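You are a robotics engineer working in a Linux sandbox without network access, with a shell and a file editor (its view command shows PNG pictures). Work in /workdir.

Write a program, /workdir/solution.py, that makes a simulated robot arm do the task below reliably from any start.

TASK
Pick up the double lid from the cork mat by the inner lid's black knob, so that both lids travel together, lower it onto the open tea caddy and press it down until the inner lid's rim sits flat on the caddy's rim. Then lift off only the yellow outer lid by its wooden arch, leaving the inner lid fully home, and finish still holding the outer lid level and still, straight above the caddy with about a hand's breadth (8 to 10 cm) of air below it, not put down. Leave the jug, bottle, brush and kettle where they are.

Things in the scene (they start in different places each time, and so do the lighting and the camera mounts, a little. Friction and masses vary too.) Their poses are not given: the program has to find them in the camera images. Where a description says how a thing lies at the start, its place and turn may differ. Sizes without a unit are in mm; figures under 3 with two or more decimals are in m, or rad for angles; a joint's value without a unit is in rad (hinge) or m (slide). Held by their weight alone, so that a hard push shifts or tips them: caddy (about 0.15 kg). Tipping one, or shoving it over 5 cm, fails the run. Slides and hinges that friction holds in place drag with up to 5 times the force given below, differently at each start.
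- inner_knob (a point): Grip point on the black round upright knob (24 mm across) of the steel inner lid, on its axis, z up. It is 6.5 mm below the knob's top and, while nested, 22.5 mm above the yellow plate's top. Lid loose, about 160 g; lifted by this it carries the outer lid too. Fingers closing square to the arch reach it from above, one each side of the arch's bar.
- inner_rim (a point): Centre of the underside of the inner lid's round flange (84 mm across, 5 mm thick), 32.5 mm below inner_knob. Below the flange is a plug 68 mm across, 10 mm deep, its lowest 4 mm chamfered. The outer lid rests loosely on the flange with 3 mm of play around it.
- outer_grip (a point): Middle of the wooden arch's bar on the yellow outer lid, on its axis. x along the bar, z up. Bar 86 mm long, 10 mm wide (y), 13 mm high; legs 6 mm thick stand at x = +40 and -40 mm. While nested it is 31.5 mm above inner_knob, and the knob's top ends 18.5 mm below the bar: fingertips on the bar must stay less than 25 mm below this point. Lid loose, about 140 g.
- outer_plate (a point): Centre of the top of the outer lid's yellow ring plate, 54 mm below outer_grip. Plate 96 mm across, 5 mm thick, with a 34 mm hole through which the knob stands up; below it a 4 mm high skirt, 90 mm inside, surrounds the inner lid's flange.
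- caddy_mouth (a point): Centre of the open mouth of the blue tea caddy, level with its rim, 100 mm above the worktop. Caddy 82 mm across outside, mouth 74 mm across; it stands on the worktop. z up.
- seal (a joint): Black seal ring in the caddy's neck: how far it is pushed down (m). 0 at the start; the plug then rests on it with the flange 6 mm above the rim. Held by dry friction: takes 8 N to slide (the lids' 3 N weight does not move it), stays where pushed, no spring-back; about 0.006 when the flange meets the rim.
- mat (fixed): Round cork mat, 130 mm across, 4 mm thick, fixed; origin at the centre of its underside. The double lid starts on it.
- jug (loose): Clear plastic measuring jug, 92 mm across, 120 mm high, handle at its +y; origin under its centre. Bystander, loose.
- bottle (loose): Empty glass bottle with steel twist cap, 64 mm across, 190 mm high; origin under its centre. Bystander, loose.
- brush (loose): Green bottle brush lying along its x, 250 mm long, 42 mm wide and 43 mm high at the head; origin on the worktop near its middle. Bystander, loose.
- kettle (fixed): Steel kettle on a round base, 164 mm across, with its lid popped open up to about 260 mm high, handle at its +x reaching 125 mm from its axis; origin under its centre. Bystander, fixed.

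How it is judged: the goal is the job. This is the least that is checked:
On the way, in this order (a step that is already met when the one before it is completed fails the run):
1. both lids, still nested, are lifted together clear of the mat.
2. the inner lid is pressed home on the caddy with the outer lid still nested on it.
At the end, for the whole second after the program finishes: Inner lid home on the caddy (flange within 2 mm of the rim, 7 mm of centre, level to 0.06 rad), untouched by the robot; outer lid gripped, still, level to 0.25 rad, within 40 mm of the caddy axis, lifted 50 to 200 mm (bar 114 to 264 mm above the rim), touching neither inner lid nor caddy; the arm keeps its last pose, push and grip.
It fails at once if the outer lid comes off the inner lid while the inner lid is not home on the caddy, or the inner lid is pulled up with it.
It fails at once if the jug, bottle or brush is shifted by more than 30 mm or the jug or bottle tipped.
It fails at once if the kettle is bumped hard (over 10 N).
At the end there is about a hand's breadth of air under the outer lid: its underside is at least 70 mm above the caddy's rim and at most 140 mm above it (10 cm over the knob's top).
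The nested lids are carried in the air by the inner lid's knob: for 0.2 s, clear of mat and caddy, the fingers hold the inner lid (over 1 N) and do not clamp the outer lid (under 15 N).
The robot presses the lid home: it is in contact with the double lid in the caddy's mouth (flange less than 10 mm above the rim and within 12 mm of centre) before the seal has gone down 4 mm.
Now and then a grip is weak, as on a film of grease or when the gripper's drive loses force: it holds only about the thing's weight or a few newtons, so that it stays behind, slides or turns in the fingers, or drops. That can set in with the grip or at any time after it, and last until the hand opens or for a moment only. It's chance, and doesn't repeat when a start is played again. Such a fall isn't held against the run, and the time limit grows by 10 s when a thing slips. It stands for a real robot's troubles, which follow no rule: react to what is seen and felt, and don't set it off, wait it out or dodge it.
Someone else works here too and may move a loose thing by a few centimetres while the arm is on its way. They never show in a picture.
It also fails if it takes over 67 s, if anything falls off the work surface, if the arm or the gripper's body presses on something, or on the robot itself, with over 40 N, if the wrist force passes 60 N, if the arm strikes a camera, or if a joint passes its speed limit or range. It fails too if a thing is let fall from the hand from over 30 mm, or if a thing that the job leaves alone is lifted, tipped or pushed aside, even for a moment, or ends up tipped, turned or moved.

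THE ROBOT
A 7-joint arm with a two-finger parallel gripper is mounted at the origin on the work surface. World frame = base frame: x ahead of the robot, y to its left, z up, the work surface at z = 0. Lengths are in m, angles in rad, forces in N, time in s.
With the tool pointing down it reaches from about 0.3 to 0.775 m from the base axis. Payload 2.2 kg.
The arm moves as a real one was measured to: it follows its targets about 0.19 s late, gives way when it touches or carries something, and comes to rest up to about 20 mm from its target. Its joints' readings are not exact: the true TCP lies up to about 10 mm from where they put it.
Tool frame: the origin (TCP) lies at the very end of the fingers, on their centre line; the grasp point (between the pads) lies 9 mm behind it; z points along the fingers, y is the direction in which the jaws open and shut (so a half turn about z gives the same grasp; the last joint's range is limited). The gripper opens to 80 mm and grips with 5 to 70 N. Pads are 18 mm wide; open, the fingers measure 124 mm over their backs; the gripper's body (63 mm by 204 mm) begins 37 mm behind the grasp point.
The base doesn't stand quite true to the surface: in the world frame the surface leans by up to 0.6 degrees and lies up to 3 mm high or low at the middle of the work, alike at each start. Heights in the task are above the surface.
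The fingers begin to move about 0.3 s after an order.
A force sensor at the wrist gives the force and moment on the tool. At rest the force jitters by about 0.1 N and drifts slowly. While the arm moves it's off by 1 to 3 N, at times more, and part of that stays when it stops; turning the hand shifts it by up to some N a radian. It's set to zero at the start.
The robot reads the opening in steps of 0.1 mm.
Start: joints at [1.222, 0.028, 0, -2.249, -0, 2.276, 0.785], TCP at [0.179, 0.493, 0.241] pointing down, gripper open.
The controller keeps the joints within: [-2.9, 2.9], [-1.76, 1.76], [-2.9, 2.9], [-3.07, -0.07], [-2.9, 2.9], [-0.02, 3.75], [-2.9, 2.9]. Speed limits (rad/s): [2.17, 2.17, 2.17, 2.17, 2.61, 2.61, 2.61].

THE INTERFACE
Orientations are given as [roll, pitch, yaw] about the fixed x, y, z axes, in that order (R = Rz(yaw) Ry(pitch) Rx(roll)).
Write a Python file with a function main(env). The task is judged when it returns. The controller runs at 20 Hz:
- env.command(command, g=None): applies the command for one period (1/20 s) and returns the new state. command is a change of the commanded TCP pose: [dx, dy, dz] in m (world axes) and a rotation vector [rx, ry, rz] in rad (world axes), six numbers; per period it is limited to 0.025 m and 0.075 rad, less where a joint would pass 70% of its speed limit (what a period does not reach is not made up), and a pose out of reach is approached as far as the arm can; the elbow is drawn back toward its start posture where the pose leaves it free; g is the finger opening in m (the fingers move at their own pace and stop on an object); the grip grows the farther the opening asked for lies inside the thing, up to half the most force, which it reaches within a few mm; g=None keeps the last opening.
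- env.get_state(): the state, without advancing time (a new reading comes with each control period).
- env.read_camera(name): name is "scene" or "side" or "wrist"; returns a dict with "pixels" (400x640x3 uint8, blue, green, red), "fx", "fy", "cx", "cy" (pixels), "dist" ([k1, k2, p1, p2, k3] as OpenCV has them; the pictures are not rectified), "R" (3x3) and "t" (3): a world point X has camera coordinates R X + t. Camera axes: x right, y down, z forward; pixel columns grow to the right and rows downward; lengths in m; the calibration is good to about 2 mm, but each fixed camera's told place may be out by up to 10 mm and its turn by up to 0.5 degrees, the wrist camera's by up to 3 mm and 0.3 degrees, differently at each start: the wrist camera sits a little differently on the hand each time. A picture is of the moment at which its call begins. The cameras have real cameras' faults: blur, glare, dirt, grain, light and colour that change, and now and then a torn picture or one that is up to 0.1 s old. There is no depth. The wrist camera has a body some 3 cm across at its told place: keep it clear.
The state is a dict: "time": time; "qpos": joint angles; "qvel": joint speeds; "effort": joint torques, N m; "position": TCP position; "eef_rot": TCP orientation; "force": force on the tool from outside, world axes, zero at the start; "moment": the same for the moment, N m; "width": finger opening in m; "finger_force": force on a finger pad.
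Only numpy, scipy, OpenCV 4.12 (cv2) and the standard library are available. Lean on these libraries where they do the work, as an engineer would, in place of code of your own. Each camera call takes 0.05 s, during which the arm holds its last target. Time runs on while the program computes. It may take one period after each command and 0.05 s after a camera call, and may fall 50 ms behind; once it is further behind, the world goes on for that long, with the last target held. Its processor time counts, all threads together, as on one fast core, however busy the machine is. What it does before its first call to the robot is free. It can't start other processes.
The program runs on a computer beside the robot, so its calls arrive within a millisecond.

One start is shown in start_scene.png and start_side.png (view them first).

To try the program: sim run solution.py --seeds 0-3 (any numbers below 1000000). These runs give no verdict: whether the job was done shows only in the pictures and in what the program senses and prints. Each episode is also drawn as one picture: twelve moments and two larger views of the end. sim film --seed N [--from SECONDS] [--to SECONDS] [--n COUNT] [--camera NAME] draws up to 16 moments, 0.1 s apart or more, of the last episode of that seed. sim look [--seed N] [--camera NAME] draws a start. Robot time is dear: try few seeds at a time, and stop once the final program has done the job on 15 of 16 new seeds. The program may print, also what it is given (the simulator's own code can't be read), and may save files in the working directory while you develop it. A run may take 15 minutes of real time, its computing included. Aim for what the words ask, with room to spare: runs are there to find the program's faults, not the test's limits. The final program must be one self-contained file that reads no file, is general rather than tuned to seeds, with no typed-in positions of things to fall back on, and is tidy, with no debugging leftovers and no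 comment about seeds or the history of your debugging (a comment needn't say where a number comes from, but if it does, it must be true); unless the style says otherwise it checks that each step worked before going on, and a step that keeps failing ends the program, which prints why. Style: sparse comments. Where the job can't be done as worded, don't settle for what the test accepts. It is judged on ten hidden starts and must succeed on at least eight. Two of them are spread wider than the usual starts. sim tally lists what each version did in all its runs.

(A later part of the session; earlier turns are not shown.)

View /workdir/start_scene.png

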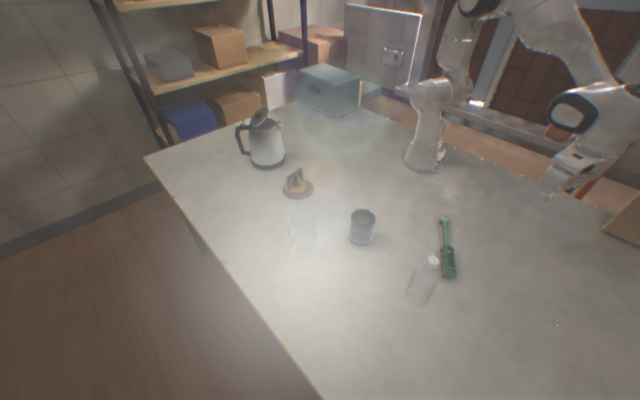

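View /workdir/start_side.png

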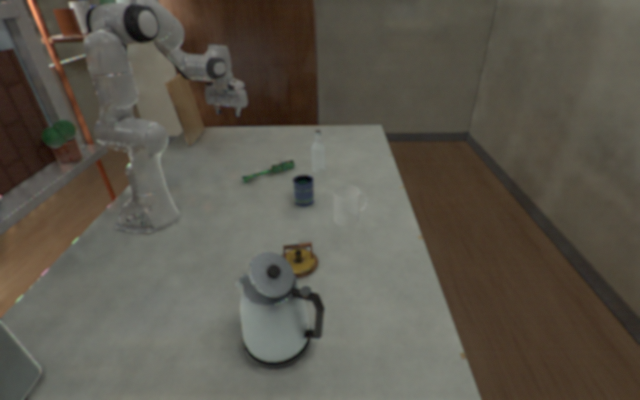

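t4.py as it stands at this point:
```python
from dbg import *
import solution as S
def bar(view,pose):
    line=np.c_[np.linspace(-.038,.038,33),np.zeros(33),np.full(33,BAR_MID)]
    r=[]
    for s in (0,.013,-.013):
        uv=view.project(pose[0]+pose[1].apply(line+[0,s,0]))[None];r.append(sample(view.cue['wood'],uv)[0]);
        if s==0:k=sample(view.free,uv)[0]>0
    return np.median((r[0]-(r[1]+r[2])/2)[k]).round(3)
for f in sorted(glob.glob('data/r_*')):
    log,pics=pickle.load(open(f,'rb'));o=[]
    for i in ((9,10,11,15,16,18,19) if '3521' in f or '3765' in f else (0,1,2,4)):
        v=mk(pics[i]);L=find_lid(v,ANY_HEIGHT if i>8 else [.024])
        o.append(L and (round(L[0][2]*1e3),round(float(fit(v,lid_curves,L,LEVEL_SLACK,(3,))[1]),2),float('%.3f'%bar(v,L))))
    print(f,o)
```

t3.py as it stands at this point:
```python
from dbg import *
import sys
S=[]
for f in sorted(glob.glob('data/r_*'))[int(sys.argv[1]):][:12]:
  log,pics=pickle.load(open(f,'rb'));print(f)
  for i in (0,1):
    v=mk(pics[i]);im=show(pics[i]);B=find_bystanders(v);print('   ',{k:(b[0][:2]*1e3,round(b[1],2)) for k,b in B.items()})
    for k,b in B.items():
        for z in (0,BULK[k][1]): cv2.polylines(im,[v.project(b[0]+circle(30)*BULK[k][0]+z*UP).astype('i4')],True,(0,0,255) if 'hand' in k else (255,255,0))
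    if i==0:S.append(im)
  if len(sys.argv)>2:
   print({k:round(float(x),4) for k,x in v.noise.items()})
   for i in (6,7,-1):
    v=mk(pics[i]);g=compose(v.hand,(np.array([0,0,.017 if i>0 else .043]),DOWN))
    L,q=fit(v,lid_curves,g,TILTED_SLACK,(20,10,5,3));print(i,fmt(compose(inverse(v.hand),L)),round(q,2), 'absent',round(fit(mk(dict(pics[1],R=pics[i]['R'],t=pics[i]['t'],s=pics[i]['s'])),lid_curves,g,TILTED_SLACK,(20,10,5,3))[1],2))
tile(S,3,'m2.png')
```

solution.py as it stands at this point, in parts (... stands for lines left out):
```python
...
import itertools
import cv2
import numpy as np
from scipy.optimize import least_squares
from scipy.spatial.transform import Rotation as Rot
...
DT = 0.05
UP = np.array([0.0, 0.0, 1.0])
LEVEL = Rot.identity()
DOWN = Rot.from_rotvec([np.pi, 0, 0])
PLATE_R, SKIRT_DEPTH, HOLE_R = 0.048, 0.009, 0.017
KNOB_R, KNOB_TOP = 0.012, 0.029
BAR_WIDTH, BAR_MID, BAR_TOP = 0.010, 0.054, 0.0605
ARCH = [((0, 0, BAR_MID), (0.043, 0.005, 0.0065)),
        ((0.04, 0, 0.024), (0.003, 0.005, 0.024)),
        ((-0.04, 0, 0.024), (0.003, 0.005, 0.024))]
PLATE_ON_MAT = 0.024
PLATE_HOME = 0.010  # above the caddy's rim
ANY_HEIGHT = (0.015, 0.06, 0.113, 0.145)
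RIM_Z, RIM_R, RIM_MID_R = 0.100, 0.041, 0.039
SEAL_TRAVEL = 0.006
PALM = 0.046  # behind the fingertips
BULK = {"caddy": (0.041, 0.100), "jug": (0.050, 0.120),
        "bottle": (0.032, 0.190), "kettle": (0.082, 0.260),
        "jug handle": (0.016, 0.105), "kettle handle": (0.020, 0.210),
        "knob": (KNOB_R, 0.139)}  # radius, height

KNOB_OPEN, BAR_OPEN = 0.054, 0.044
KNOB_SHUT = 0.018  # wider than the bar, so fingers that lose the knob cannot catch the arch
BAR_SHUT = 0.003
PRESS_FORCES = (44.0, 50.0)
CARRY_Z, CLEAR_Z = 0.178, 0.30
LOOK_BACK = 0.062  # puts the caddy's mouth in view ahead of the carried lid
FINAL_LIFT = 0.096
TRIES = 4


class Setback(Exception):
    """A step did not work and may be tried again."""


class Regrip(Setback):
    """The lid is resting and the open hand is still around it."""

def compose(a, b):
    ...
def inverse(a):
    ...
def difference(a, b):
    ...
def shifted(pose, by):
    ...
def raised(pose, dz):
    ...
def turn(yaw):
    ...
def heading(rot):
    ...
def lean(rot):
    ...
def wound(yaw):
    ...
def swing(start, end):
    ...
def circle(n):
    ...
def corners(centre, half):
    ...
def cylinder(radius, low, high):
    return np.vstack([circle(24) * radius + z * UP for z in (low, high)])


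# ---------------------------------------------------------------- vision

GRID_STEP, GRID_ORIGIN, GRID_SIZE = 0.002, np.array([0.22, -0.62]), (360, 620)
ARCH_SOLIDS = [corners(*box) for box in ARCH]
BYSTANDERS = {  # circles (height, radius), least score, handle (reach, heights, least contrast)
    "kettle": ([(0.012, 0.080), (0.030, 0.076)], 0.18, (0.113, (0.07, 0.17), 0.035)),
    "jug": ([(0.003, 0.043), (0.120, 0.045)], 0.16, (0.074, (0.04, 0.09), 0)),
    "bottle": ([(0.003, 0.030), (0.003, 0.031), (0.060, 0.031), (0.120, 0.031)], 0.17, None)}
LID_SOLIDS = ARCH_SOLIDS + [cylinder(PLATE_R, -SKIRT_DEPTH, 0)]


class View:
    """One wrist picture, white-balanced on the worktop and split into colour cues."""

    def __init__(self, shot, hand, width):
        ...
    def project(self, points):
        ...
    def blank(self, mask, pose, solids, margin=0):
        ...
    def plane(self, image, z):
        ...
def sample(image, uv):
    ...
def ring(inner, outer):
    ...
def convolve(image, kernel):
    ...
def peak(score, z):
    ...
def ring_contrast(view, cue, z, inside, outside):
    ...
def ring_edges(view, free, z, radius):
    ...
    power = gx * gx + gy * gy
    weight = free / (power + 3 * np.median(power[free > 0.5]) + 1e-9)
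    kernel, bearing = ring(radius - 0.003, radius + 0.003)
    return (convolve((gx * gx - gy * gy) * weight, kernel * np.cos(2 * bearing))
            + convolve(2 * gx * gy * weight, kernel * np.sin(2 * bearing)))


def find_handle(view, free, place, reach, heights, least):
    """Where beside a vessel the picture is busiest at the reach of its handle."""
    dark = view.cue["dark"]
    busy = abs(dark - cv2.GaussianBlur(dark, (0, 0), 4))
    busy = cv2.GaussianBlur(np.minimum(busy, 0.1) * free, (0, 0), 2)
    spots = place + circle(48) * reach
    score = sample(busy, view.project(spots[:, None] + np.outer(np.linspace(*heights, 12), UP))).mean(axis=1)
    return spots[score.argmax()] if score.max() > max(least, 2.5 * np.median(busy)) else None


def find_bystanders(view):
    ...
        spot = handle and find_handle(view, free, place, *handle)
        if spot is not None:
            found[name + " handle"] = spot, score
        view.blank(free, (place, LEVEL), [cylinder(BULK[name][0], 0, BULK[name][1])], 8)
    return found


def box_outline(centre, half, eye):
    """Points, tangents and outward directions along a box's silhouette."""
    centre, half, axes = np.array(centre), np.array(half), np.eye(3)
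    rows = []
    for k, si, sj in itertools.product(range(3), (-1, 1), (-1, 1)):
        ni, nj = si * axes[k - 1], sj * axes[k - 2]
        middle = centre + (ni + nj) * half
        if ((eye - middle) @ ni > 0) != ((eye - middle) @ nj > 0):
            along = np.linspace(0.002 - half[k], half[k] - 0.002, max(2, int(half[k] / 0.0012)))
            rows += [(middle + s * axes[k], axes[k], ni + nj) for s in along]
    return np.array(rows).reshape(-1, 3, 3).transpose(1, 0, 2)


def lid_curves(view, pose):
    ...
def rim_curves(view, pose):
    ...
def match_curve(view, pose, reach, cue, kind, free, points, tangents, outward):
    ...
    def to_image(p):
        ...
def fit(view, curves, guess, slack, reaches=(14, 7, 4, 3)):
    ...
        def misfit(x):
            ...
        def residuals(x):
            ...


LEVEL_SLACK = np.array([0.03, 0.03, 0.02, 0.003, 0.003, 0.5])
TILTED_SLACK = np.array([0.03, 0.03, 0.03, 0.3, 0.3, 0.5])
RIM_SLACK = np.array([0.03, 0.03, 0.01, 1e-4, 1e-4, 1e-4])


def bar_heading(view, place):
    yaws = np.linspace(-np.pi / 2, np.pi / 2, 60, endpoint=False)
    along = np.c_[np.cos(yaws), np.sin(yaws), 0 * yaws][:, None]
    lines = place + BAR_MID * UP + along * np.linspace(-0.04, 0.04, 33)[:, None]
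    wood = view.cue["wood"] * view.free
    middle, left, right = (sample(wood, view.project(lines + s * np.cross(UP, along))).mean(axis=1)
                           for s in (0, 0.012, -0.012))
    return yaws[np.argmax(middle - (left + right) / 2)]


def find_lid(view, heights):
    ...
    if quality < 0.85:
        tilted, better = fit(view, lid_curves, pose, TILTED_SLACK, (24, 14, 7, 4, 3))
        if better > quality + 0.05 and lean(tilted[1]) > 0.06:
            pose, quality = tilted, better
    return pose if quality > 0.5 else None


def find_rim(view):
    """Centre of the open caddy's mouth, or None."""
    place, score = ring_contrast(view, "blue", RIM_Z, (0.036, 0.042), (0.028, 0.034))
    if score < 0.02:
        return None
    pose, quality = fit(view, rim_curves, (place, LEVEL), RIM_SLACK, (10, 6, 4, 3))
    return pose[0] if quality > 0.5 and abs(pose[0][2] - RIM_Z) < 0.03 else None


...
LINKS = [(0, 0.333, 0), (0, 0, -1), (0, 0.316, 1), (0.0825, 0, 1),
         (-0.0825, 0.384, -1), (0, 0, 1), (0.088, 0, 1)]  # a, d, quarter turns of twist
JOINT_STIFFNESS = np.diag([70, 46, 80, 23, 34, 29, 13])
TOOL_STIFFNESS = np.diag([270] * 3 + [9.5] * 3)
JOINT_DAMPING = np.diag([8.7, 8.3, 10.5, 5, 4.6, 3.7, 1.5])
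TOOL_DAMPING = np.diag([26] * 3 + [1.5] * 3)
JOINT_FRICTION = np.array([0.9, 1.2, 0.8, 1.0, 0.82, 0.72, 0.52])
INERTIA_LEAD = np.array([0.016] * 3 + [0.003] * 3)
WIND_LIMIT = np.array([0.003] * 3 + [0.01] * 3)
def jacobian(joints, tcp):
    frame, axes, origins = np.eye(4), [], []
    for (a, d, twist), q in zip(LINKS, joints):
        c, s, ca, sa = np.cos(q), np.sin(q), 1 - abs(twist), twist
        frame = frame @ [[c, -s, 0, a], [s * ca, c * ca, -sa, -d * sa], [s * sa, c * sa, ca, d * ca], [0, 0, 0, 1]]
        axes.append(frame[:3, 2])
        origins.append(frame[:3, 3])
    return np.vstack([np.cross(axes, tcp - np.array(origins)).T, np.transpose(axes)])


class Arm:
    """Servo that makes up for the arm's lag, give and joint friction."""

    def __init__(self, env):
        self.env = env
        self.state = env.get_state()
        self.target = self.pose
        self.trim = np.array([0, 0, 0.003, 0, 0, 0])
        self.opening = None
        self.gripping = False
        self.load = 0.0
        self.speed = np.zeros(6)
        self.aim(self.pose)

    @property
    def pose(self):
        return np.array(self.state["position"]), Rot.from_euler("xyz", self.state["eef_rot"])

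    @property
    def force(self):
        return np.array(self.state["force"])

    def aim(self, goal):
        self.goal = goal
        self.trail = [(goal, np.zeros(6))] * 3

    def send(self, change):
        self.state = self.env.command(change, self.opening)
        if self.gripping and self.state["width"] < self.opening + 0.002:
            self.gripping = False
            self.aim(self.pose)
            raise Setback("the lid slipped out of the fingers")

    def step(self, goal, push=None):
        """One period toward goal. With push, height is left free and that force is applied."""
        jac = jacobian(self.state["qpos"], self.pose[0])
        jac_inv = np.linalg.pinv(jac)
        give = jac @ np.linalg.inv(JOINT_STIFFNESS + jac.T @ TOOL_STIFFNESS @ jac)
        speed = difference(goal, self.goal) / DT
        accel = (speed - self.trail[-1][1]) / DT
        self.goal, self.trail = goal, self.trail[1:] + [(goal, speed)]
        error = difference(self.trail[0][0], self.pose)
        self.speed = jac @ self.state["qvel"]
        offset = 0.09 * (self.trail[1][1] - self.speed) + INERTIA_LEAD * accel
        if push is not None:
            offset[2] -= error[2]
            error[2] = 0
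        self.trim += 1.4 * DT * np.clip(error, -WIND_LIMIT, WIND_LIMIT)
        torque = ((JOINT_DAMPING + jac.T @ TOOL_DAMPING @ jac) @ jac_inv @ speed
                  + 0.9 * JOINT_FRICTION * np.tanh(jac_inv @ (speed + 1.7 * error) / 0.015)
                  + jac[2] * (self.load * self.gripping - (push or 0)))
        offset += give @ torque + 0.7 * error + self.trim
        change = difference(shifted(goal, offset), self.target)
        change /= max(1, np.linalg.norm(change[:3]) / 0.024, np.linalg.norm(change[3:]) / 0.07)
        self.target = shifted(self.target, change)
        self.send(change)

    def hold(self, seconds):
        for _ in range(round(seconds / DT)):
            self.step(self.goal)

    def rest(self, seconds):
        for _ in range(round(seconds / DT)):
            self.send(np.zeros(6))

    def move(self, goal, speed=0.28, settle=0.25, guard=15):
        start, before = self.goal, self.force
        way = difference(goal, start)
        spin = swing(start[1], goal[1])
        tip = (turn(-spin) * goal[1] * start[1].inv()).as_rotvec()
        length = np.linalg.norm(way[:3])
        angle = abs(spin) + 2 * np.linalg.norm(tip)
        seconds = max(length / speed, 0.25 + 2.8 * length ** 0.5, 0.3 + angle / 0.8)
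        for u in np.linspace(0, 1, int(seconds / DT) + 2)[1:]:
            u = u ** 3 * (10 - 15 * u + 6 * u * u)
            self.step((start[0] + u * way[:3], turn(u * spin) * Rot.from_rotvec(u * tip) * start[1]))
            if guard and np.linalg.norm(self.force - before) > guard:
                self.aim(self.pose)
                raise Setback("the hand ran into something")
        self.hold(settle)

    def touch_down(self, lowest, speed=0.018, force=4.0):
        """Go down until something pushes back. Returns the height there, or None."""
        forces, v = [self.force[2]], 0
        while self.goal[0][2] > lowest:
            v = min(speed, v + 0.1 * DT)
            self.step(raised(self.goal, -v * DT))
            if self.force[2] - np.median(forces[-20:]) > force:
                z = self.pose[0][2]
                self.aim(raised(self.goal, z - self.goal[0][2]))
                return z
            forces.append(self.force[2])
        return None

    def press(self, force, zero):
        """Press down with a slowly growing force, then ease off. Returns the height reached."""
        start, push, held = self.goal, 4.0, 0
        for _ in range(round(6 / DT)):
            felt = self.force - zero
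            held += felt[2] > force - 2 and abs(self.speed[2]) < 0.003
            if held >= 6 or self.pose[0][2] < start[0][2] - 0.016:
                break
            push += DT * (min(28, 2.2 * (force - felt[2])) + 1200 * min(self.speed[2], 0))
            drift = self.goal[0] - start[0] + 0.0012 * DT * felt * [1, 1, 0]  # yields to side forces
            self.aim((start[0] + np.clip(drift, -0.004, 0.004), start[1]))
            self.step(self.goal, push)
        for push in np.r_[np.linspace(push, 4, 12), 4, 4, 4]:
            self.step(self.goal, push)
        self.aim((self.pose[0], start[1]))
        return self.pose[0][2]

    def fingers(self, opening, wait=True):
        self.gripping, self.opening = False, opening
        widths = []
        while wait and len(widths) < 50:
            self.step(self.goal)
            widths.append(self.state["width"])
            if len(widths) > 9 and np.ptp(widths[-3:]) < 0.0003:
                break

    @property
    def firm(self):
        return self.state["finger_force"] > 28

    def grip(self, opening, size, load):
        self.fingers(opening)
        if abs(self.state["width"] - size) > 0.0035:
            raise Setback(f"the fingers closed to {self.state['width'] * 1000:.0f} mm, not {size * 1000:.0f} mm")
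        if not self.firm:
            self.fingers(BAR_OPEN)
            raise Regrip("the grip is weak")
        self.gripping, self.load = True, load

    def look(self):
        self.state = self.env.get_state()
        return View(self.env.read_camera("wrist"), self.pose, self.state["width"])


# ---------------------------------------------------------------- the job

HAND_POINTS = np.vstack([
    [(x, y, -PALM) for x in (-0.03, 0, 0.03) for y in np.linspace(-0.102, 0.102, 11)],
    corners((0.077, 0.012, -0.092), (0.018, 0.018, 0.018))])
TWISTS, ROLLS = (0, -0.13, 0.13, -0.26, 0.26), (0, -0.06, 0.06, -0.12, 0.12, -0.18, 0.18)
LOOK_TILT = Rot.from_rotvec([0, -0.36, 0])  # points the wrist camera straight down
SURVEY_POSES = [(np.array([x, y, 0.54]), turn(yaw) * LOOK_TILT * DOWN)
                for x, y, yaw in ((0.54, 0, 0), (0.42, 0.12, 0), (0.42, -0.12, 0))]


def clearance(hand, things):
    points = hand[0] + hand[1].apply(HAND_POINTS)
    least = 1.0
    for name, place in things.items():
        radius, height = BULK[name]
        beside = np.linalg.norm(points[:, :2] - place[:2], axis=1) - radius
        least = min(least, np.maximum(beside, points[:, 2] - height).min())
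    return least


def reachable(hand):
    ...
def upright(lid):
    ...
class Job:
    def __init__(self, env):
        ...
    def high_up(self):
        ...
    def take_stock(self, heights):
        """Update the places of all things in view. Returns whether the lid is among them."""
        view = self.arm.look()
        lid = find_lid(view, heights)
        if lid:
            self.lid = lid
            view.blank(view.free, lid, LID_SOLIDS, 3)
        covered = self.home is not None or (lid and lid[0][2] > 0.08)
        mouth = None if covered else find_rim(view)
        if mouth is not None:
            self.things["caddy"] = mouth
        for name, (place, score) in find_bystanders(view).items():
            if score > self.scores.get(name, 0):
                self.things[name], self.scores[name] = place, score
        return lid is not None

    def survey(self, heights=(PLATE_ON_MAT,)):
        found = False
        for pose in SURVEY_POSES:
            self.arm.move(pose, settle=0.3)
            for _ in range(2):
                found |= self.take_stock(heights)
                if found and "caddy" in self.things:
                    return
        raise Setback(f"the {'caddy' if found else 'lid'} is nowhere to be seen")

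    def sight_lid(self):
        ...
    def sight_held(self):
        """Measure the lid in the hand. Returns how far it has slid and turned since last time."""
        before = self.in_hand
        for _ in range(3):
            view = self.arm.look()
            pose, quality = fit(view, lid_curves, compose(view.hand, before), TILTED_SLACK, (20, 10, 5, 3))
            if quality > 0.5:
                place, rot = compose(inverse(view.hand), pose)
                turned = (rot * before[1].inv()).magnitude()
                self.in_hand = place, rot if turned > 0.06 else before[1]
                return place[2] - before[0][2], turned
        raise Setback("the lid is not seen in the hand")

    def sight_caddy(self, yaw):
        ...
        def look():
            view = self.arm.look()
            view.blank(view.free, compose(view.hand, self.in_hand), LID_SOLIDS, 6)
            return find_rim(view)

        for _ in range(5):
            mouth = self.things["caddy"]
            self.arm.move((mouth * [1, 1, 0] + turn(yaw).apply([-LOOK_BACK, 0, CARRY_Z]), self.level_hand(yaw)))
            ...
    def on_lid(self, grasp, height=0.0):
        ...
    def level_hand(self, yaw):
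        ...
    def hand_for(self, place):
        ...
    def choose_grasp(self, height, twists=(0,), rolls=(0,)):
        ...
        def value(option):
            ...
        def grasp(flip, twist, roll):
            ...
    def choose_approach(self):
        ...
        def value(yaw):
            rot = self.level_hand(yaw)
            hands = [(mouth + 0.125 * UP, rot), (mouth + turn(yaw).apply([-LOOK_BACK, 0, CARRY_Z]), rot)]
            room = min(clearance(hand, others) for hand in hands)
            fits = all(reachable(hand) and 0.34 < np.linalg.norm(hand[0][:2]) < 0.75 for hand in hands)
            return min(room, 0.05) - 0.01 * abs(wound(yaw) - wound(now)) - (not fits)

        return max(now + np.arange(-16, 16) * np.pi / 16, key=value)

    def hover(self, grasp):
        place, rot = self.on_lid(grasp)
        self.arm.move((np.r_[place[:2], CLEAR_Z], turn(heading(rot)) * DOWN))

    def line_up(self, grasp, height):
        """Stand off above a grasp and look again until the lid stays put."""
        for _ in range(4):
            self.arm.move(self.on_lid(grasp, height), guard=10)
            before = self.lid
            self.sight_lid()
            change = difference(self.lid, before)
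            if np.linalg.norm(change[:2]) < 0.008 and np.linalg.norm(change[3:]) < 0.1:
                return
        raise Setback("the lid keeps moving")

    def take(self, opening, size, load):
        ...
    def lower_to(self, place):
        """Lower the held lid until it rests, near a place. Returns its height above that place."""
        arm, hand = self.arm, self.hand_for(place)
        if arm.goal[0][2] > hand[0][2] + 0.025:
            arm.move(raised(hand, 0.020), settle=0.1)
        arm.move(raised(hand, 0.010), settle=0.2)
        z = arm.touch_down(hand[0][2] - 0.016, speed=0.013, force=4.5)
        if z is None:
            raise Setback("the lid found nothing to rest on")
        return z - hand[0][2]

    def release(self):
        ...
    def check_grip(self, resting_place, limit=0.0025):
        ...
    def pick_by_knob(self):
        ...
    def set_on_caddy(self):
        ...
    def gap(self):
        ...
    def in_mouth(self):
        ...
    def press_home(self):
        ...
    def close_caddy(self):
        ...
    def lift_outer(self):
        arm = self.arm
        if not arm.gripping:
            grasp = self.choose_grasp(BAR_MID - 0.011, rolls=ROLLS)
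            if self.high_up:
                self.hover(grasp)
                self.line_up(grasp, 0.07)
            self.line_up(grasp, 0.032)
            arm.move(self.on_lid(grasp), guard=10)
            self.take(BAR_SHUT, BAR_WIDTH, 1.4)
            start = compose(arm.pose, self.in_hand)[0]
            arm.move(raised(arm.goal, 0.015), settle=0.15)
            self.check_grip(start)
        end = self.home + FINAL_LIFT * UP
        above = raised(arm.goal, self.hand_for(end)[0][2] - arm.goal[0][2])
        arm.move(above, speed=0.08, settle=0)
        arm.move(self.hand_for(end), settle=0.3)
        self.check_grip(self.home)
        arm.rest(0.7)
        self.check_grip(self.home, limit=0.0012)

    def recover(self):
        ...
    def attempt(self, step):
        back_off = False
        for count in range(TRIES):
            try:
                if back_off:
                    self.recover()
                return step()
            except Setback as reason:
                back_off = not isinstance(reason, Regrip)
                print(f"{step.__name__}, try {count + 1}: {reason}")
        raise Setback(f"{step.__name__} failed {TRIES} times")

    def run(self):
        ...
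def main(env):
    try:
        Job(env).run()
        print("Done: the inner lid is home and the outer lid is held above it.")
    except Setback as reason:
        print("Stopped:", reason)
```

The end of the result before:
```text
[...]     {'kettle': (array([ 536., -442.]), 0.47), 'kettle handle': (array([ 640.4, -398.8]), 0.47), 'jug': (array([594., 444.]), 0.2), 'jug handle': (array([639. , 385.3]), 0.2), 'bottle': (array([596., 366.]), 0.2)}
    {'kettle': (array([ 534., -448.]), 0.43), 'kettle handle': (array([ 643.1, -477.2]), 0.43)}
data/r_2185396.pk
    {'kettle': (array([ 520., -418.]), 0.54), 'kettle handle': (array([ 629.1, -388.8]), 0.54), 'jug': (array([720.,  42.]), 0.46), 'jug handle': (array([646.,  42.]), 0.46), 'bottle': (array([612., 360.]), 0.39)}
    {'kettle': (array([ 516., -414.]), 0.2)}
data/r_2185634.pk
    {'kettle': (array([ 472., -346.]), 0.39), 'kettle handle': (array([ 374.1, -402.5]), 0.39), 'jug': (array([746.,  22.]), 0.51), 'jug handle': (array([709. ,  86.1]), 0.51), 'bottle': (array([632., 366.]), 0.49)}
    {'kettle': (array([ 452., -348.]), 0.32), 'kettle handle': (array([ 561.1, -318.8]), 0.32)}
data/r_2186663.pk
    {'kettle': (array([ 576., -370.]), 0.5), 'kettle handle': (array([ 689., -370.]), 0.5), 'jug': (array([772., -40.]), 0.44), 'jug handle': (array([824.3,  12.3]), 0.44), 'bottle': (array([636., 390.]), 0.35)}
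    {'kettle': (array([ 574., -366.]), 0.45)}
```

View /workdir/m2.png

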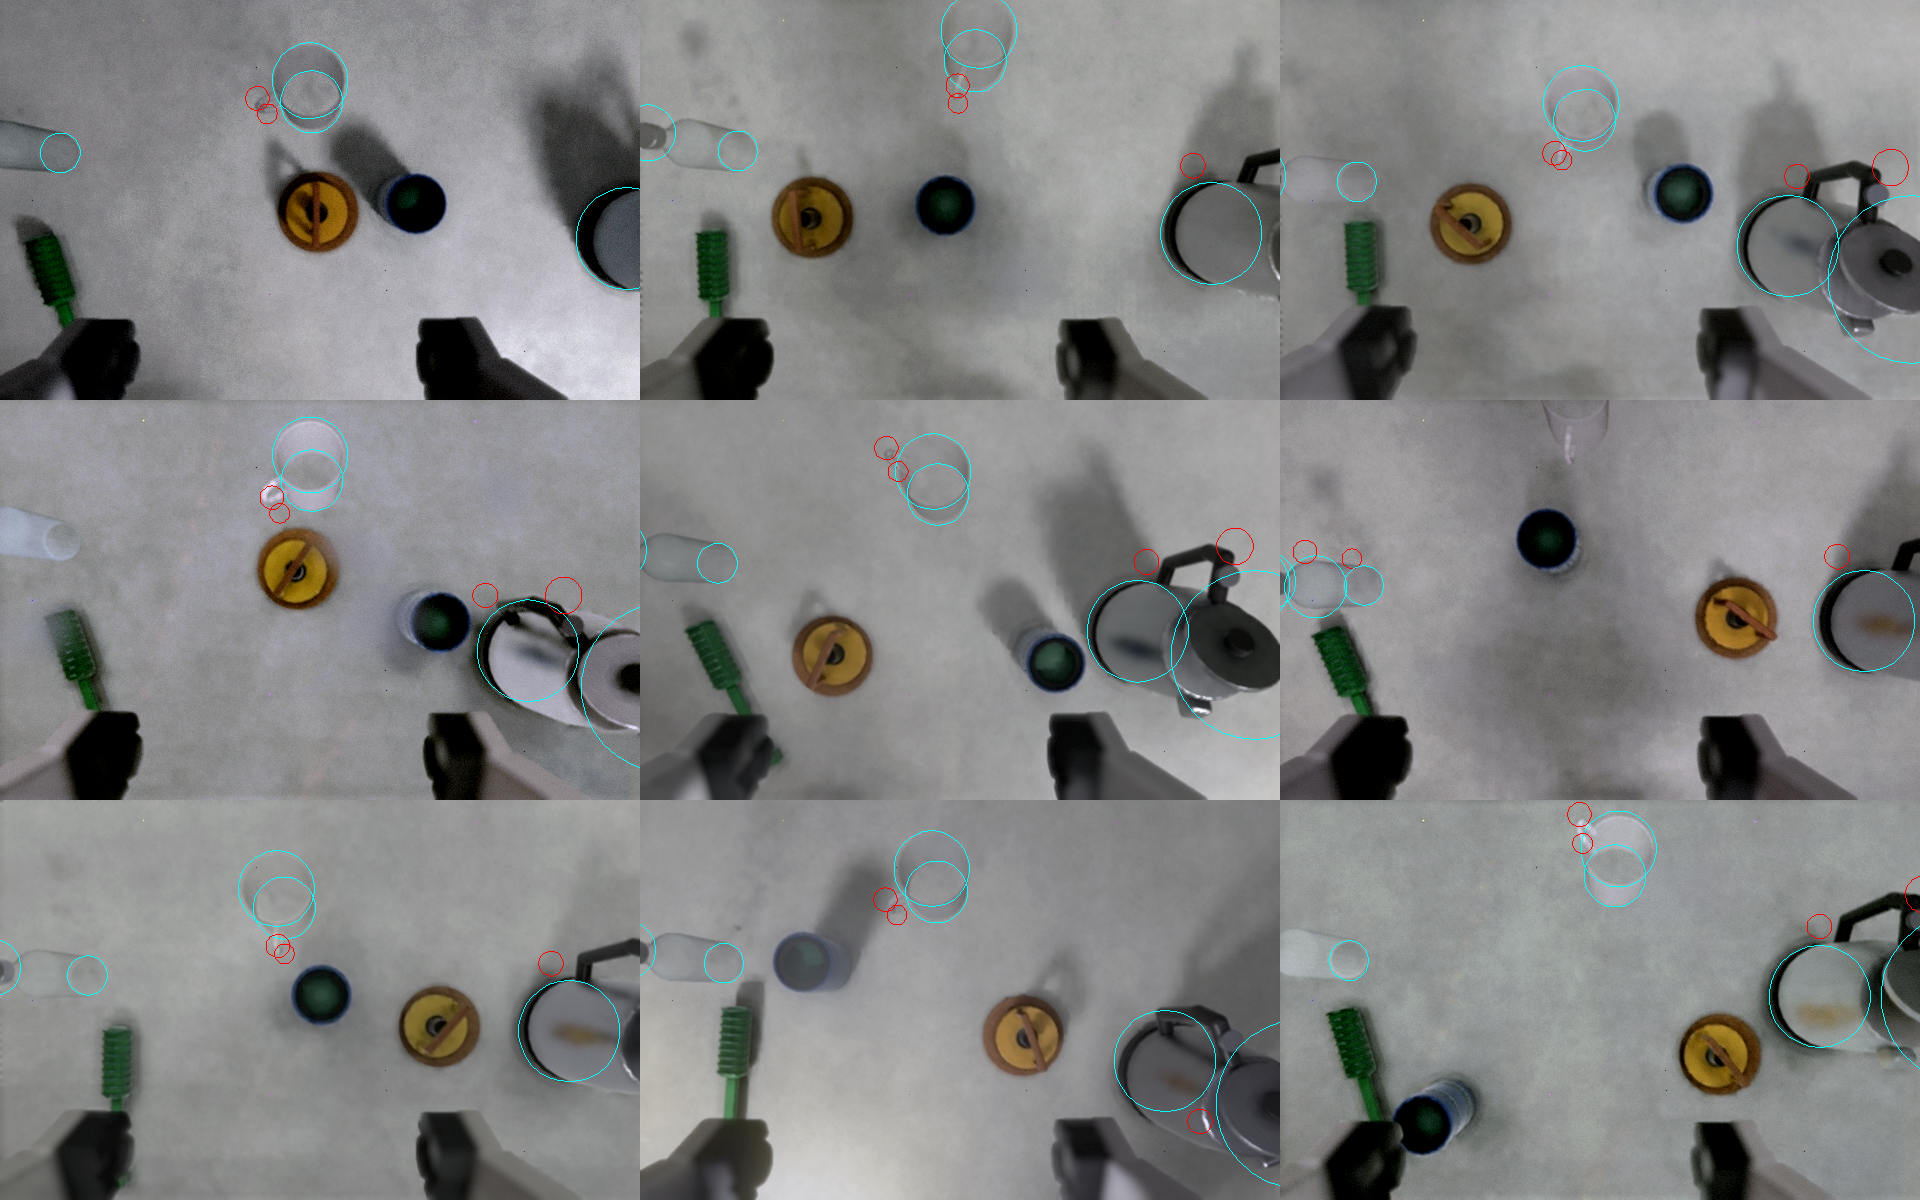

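```bash
cd /workdir; python3 - <<'E'
s=open('solution.py').read()
def rep(a,b):
    global s
    assert s.count(a)==1,a
    s=s.replace(a,b)
a=s.index('def find_handle');b=s.index('def box_outline')
s=s[:a]+'''def find_handle(view, free, place, reach, heights, black):
    """Where beside a vessel the picture is busiest at the reach of its handle."""
    dark = view.cue["dark"]
    busy = np.minimum(abs(dark - cv2.GaussianBlur(dark, (0, 0), 4)), 0.1) * free
    if black:
        busy *= dark > -0.5
    busy = cv2.GaussianBlur(busy, (0, 0), 2)
    spots = place + circle(48) * reach
    score = sample(busy, view.project(spots[:, None] + np.outer(np.linspace(*heights, 12), UP))).mean(axis=1)
    return spots[score.argmax()] if score.max() > (0.025 if black else 2.5 * np.median(busy)) else None


def find_bystanders(view):
    """Name: (place, score) for the tall bystanders, and their handles, that show in a view."""
    coloured = np.maximum.reduce([abs(view.cue["yellow"]), abs(view.cue["wood"]), 0.6 * view.cue["blue"]])
    free = view.free & (cv2.dilate(cv2.blur(coloured, (5, 5)), np.ones((13, 13))) < 0.09)

    def search(name):
        return peak(np.mean([ring_edges(view, free, z, r) for z, r in BYSTANDERS[name][0]], axis=0), 0)

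    found, first = {}, {name: search(name) for name in BYSTANDERS}
    for name in sorted(first, key=lambda name: (name != "kettle", -first[name][1])):
        place, score = search(name) if found else first[name]
        if score < 0.18:
            continue
        found[name] = place, score
        rings, handle = BYSTANDERS[name]
        view.blank(free, (place, LEVEL), [np.vstack([circle(24) * r + z * UP for z, r in rings])], 4)
        spot = handle and find_handle(view, free, place, *handle)
        if spot is not None:
            found[name + " handle"] = spot, score
        view.blank(free, (place, LEVEL), [cylinder(BULK[name][0], 0, BULK[name][1])], 8)
    return found


'''+s[b:]
a=s.index('BYSTANDERS = {');b=s.index('LID_SOLIDS =')
s=s[:a]+'''BYSTANDERS = {  # circles (height, radius); handle (reach, heights, whether black)
    "kettle": ([(0.012, 0.080), (0.030, 0.076)], (0.113, (0.07, 0.17), True)),
    "jug": ([(0.003, 0.043), (0.120, 0.045)], (0.074, (0.04, 0.09), False)),
    "bottle": ([(0.003, 0.030), (0.003, 0.031), (0.060, 0.031), (0.120, 0.031)], None)}
'''+s[b:]
a=s.index('def bar_heading');b=s.index('def find_rim')
s=s[:a]+'''def bar_contrast(view, pose):
    """How much more wooden the picture is along the bar than beside it."""
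    line = np.outer(np.linspace(-0.04, 0.04, 33), [1, 0, 0]) + BAR_MID * UP
    uv = np.array([view.project(pose[0] + pose[1].apply(line + [0, y, 0])) for y in (0, 0.012, -0.012)])
    middle, left, right = sample(view.cue["wood"], uv)
    free = sample(view.free, uv)[0]
    return np.sum((middle - (left + right) / 2) * free) / max(free.sum(), 16)


def find_lid(view, heights):
    """Pose of the outer lid, arch up, whose plate is near one of the given heights, or None."""
    fits = []
    for z in heights:
        place, score = ring_contrast(view, "yellow", z, (0.020, 0.047), (0.050, 0.058))
        if score > 0.02:
            guess = max(((place, turn(yaw)) for yaw in np.arange(-1.55, 1.6, 0.07)),
                        key=lambda pose: bar_contrast(view, pose))
            fits.append(fit(view, lid_curves, guess, LEVEL_SLACK))
    if not fits:
        return None
    pose, quality = max(fits, key=lambda f: f[1])
    if quality < 0.85:
        tilted, better = fit(view, lid_curves, pose, TILTED_SLACK, (24, 14, 7, 4, 3))
        if better > quality + 0.05 and lean(tilted[1]) > 0.06:
            pose, quality = tilted, better
    plausible = min(heights) - 0.035 < pose[0][2] < max(heights) + 0.035
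    return pose if quality > 0.55 and plausible and bar_contrast(view, pose) > 0.025 else None


'''+s[b:]
rep('''            self.things["caddy"] = mouth
''','''            self.things["caddy"] = mouth
            view.blank(view.free, (mouth, LEVEL), [cylinder(RIM_R, -RIM_Z, 0)], 5)
''')
rep('''        raise Setback(f"the {'caddy' if found else 'lid'} is nowhere to be seen")''','''        raise Stop("the caddy is nowhere to be seen" if found else "no upright lid is to be seen")''')
rep('''class Setback(Exception):''','''class Stop(Exception):
    """The job cannot go on."""


class Setback(Exception):''')
rep('raise Setback(f"{step.__name__} failed','raise Stop(f"{step.__name__} failed')
rep('''    except Setback as reason:
        print("Stopped''','''    except (Stop, Setback) as reason:
        print("Stopped''')
open('solution.py','w').write(s)
E
OMP_NUM_THREADS=1 python3 t4.py; python3 t3.py 7 | grep -v '{}'
echo '("j.home is None and a.state[\"position\"][2]>.15",8,0.028)' > fault.txt; sim run dev.py --seeds 45-46; rm fault.txt
```

```text
data/r_2172418.pk [(27, 1.0, 0.116), (27, 1.0, 0.133), (29, 1.0, 0.109), (29, 0.98, 0.067)]
data/r_2174302.pk [(16, 1.0, 0.181), (24, 1.0, 0.185), (26, 0.96, 0.174), (26, 0.97, 0.12)]
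data/r_2174310.pk [(25, 1.0, 0.142), (28, 1.0, 0.169), (30, 1.0, 0.127), (30, 0.96, 0.141)]
data/r_2174324.pk [(20, 1.0, 0.118), (28, 1.0, 0.148), (28, 1.0, 0.128), (28, 0.99, 0.14)]
data/r_2175441.pk [(22, 0.99, 0.105), (23, 1.0, 0.126), (25, 0.93, 0.096), (26, 0.92, 0.067)]
data/r_2175487.pk [(20, 0.82, 0.105), (28, 0.9, 0.095), (28, 0.79, 0.094), (28, 0.75, 0.11)]
data/r_2175513.pk [(25, 1.0, 0.109), (25, 1.0, 0.127), (26, 0.97, 0.107), (27, 0.91, 0.078)]
data/r_2180155.pk [(16, 1.0, 0.181), (24, 0.96, 0.162), (26, 0.96, 0.168), (26, 0.92, 0.101)]
data/r_2181240.pk [(21, 0.92, 0.142), (29, 1.0, 0.13), (31, 0.98, 0.111), None]
data/r_2181280.pk [(26, 0.95, 0.166), (28, 1.0, 0.215), (29, 0.99, 0.169), (28, 0.97, 0.135)]
data/r_2181661.pk [(23, 0.99, 0.21), (27, 0.99, 0.23), (27, 0.96, 0.234), (28, 0.93, 0.196)]
data/r_2183521.pk [None, None, None, None, None, None, None]
data/r_2183765.pk [None, None, None, None, None, None, None]
data/r_2185396.pk [(20, 0.92, 0.152), (25, 1.0, 0.195), (26, 0.97, 0.17), (27, 0.93, 0.159)]
data/r_2185634.pk [(25, 1.0, 0.094), (26, 0.99, 0.098), (27, 0.94, 0.09), (27, 0.92, 0.044)]
data/r_2186663.pk [(22, 0.99, 0.16), (27, 0.99, 0.175), (28, 0.89, 0.147), (28, 0.9, 0.134)]
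data/r_2180155.pk
    {'kettle': (array([ 506., -510.]), 0.34), 'jug': (array([730.,  -2.]), 0.59), 'jug handle': (array([710.8,  69.5]), 0.59), 'bottle': (array([650., 404.]), 0.3)}
    {'kettle': (array([544., -16.]), 0.22)}
data/r_2181240.pk
    {'kettle': (array([ 516., -420.]), 0.48), 'kettle handle': (array([ 629., -420.]), 0.48), 'bottle': (array([652., 344.]), 0.44), 'jug': (array([796., -40.]), 0.37), 'jug handle': (array([727.6, -11.7]), 0.37)}
    {'kettle': (array([534., 216.]), 0.3)}
data/r_2181280.pk
    {'kettle': (array([ 496., -318.]), 0.41), 'kettle handle': (array([ 608. , -332.7]), 0.41), 'jug': (array([700.,  10.]), 0.49), 'jug handle': (array([635.9,  47. ]), 0.49), 'bottle': (array([602., 378.]), 0.36)}
    {'kettle': (array([530., 192.]), 0.18), 'jug': (array([700.,  10.]), 0.24), 'jug handle': (array([631.6,  38.3]), 0.24)}
data/r_2181661.pk
    {'kettle': (array([ 488., -350.]), 0.5), 'jug': (array([764.,  -2.]), 0.5), 'jug handle': (array([711.7,  50.3]), 0.5)}
data/r_2183521.pk
    {'kettle': (array([ 520., -302.]), 0.47), 'kettle handle': (array([ 629.1, -331.2]), 0.47), 'jug': (array([742.,  20.]), 0.56), 'jug handle': (array([779. ,  84.1]), 0.56), 'bottle': (array([632., 376.]), 0.39)}
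    {'kettle': (array([476., 190.]), 0.21), 'bottle': (array([632., 382.]), 0.26)}
data/r_2183765.pk
    {'kettle': (array([ 536., -442.]), 0.47), 'kettle handle': (array([ 649., -442.]), 0.47), 'bottle': (array([596., 366.]), 0.41)}
    {'kettle': (array([ 534., -448.]), 0.43), 'kettle handle': (array([ 643.1, -477.2]), 0.43)}
data/r_2185396.pk
    {'kettle': (array([ 520., -418.]), 0.54), 'kettle handle': (array([ 629.1, -388.8]), 0.54), 'jug': (array([720.,  42.]), 0.45), 'jug handle': (array([646.,  42.]), 0.45), 'bottle': (array([612., 360.]), 0.39)}
    {'kettle': (array([ 522., -202.]), 0.27)}
data/r_2185634.pk
    {'kettle': (array([ 472., -346.]), 0.39), 'jug': (array([746.,  22.]), 0.51), 'jug handle': (array([709. ,  86.1]), 0.51), 'bottle': (array([632., 366.]), 0.49)}
    {'kettle': (array([ 452., -348.]), 0.32), 'kettle handle': (array([ 556.4, -304.8]), 0.32)}
data/r_2186663.pk
    {'kettle': (array([ 580., -374.]), 0.52), 'kettle handle': (array([ 693., -374.]), 0.52), 'jug': (array([772., -40.]), 0.44), 'jug handle': (array([824.3,  12.3]), 0.44), 'bottle': (array([636., 390.]), 0.35)}
    {'kettle': (array([ 574., -366.]), 0.46)}
seed 45: ran (47.05 s, 1.1 s of it while the program computed)
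  peaks (forces smoothed over 0.04 s; joint_speed as a share of its limit): {'wrist_N': 43.53, 'joint_speed': 0.32}
  printed:
    3.4 survey [ 535.5 -198.    15.7] [-0. -0.  7.] {'caddy': [662, 106], 'kettle': [570, -444], 'jug': [622, -36], 'jug handle': [603, 35], 'bottle': [628, 336]}
    INJECT drop 13.1417
    close_caddy, try 1: the lid is not seen in the hand
    close_caddy, try 2: the lid slipped out of the fingers
    17.4 recovered [ 529.  -182.2   22.9] [-0.1  0.   7.6]
    Done: the inner lid is home and the outer lid is held above it.
    room40 room41 touch42.7 s0.0/1 s0.3/1 room37 room37 touch42.7 s-0.4/1 s-0.2/1 s0.3/1 s0.4/1 touch139.7 SEAT-0.5 room95 gap[1.9 5.1] touch183.5 PRESSED177.4 F[-1.7 -0.3 43.1] gap[ 1.4 -0.9] room64 s-0.7/1 s0.0/1 s0.0/1 s0.0/1
    end: lid - rim [ -0.   -1.6 104.4] [-0.1 -0.   7.9] 0.009696 34.999428391456604
    data/r_2189388.pk
seed 46: ran (48.48 s, 1.23 s of it while the program computed)
  peaks (forces smoothed over 0.04 s; joint_speed as a share of its limit): {'wrist_N': 43.39, 'joint_speed': 0.32}
  printed:
    3.2 survey [ 621.7 -205.7   25. ] [  0.    0.  -57.6] {'caddy': [508, 138], 'kettle': [494, -530], 'jug': [758, -64], 'jug handle': [739, 7], 'bottle': [666, 388]}
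    INJECT drop 13.6917
    close_caddy, try 1: the lid is not seen in the hand
    close_caddy, try 2: the lid slipped out of the fingers
    18.1 recovered [ 614.2 -203.2   24.4] [  0.1  -0.  -63.5]
    Done: the inner lid is home and the outer lid is held above it.
    room41 room45 touch43.1 s0.4/2 s-0.1/2 room45 room45 touch43.0 s-0.1/2 s-0.0/1 s-0.6/2 s0.1/1 touch138.3 SEAT-0.7 room127 gap[2.1 4.8] touch183.0 PRESSED176.9 F[-0.6 -0.2 43.4] gap[ 1.5 -1.1] room64 s-0.4/1 s0.1/1 s-0.1/1 s0.0/1
    end: lid - rim [  0.3  -1.9 104.6] [  0.   -0.1 -62.8] 0.009696 34.96806442737579
    data/r_2189377.pk
seed 45 drawn, picture: /workdir/pics/film_25_45.png
seed 46 drawn, picture: /workdir/pics/film_25_46.png
2 run
```

```bash
cd /workdir; python3 - <<'E'
s=open('solution.py').read()
def rep(a,b):
    global s
    assert s.count(a)==1,a
    s=s.replace(a,b)
rep('0.6 * view.cue["blue"]','0.6 * abs(view.cue["blue"])')
rep('"bottle": (0.032, 0.190)','"bottle": (0.038, 0.195)')
rep("def move(self, goal, speed=0.28,","def move(self, goal, speed=0.5,")
rep('''        seconds = max(length / speed, 0.25 + 2.8 * length ** 0.5, 0.3 + angle / 0.8)
        for u in np.linspace(0, 1, int(seconds / DT) + 2)[1:]:
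            u = u ** 3 * (10 - 15 * u + 6 * u * u)
''','''        seconds = max(0.5 + length / speed, 0.25 + 2.8 * length ** 0.5, 0.3 + angle / 0.8)
        ramp = min(seconds - length / speed, seconds / 2)
        t = np.arange(DT / 2, seconds, DT)
        pace = np.sin(np.pi / 2 * np.minimum(1, np.minimum(t, seconds - t) / ramp)) ** 2
        for u in np.cumsum(pace) / pace.sum():
''')
rep("arm.move(above, speed=0.08, settle=0)\n        arm.move(self.hand_for(end), settle=0.3)","arm.move(above, CARRY_SPEED, settle=0)\n        arm.move(self.hand_for(end), CARRY_SPEED, settle=0.2)")
rep('''FINAL_LIFT =''','''CARRY_SPEED = 0.13  # the lids are loose on each other
FINAL_LIFT =''')
rep('''def clearance(hand, things):
    points = hand[0] + hand[1].apply(HAND_POINTS)
''','''def clearance(hand, things, points=HAND_POINTS):
    points = hand[0] + hand[1].apply(points)
''')
rep('''TWISTS, ROLLS =''','''LOADED_POINTS = np.vstack([HAND_POINTS, circle(16) * PLATE_R + 0.038 * UP])
TWISTS, ROLLS =''')
rep("room = min(clearance(hand, others) for hand in hands)","room = min(clearance(hand, others, LOADED_POINTS) for hand in hands)")
rep("            self.arm.move((mouth * [1, 1, 0] + turn(yaw).apply([-LOOK_BACK, 0, CARRY_Z]), self.level_hand(yaw)))","            self.carry((mouth * [1, 1, 0] + turn(yaw).apply([-LOOK_BACK, 0, CARRY_Z]), self.level_hand(yaw)))")
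rep('''    def line_up(self''','''    def carry(self, goal):
        """Carry the lids to a pose, rising over whatever stands in the way."""
        start = self.arm.goal
        spin = swing(start[1], goal[1])
        path = [(start[0] + u * (goal[0] - start[0]), turn(u * spin) * start[1]) for u in np.linspace(0, 1, 15)]
        for rise in (0, 0.075, 0.14):
            room = [clearance(raised(pose, rise), self.things, LOADED_POINTS) for pose in path]
            if min(room) >= min(0.003, room[0], room[-1]):
                break
        if rise:
            self.arm.move(raised(start, rise), settle=0)
            self.arm.move(raised(goal, rise), CARRY_SPEED, settle=0)
        self.arm.move(goal, CARRY_SPEED)

    def line_up(self''')
rep('''                return place[2] - before[0][2], turned
''','''                return place[2] - before[0][2], turned
            self.arm.hold(DT)
''')
rep("arm.move(raised(hand, 0.020), settle=0.1)","arm.move(raised(hand, 0.020), CARRY_SPEED, settle=0.1)")
open('solution.py','w').write(s)
E
python3 t3.py 7 | grep -v '{}' | grep -c kettle
echo '("j.home is None and a.state[\"position\"][2]>.17 and np.linalg.norm(a.speed[:2])>.12",8,0.028)' > fault.txt; sim run dev.py --seeds 40-41; rm fault.txt
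```

```text
16
seed 40: ran (48.15 s, 0.85 s of it while the program computed)
  peaks (forces smoothed over 0.04 s; joint_speed as a share of its limit): {'wrist_N': 42.66, 'joint_speed': 0.34}
  printed:
    3.4 survey [487.9 183.7  19.1] [  0.   -0.  -24.4] {'caddy': [483, -149], 'kettle': [520, -302], 'kettle handle': [629, -331], 'jug': [742, 20], 'jug handle': [779, 84], 'bottle': [634, 380]}
    INJECT drop 13.9333
    close_caddy, try 1: the lid slipped out of the fingers
    18.1 recovered [462.8  49.2  16.3] [  0.1  -0.  -26.7]
    Done: the inner lid is home and the outer lid is held above it.
    room101 room98 touch44.8 s-0.1/2 s0.5/1 s-1.4/2 room56 room55 touch39.5 s-0.2/1 s-0.1/1 s-0.6/1 s0.3/1 touch137.0 SEAT-0.3 room-2 gap[1.2 4.7] touch181.1 PRESSED175.1 F[-1.   0.4 43.3] gap[ 0.4 -1.3] room12[2.96, 0.0, 0.0] s-0.7/2 s-0.1/1 s-0.1/1 s0.0/1
    end: lid - rim [ -0.6  -0.9 104.3] [ -0.1  -0.2 -35.8] 0.009999000000000001 33.55152282281779
    data/r_2192067.pk
seed 41: ran (29.32 s, 3.32 s of it while the program computed)
  peaks (forces smoothed over 0.04 s; joint_speed as a share of its limit): {'wrist_N': 6.24, 'joint_speed': 0.48}; upsets: ['caddy was moved 15 mm at 8.7 s']
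  printed:
    3.3 survey [ 544. -228.   23.] [-0.  -0.  53.6] {'caddy': [656, 58], 'kettle': [538, -442], 'kettle handle': [642, -399], 'bottle': [596, 366]}
    INJECT drop 14.8083
    close_caddy, try 1: the lid slipped out of the fingers
    Stopped: no upright lid is to be seen
    room65 room68 touch42.6 s0.3/1 s0.6/1 s-1.0/1
    data/r_2191348.pk
seed 40 drawn, picture: /workdir/pics/film_27_40.png
seed 41 drawn, picture: /workdir/pics/film_27_41.png
2 run
```

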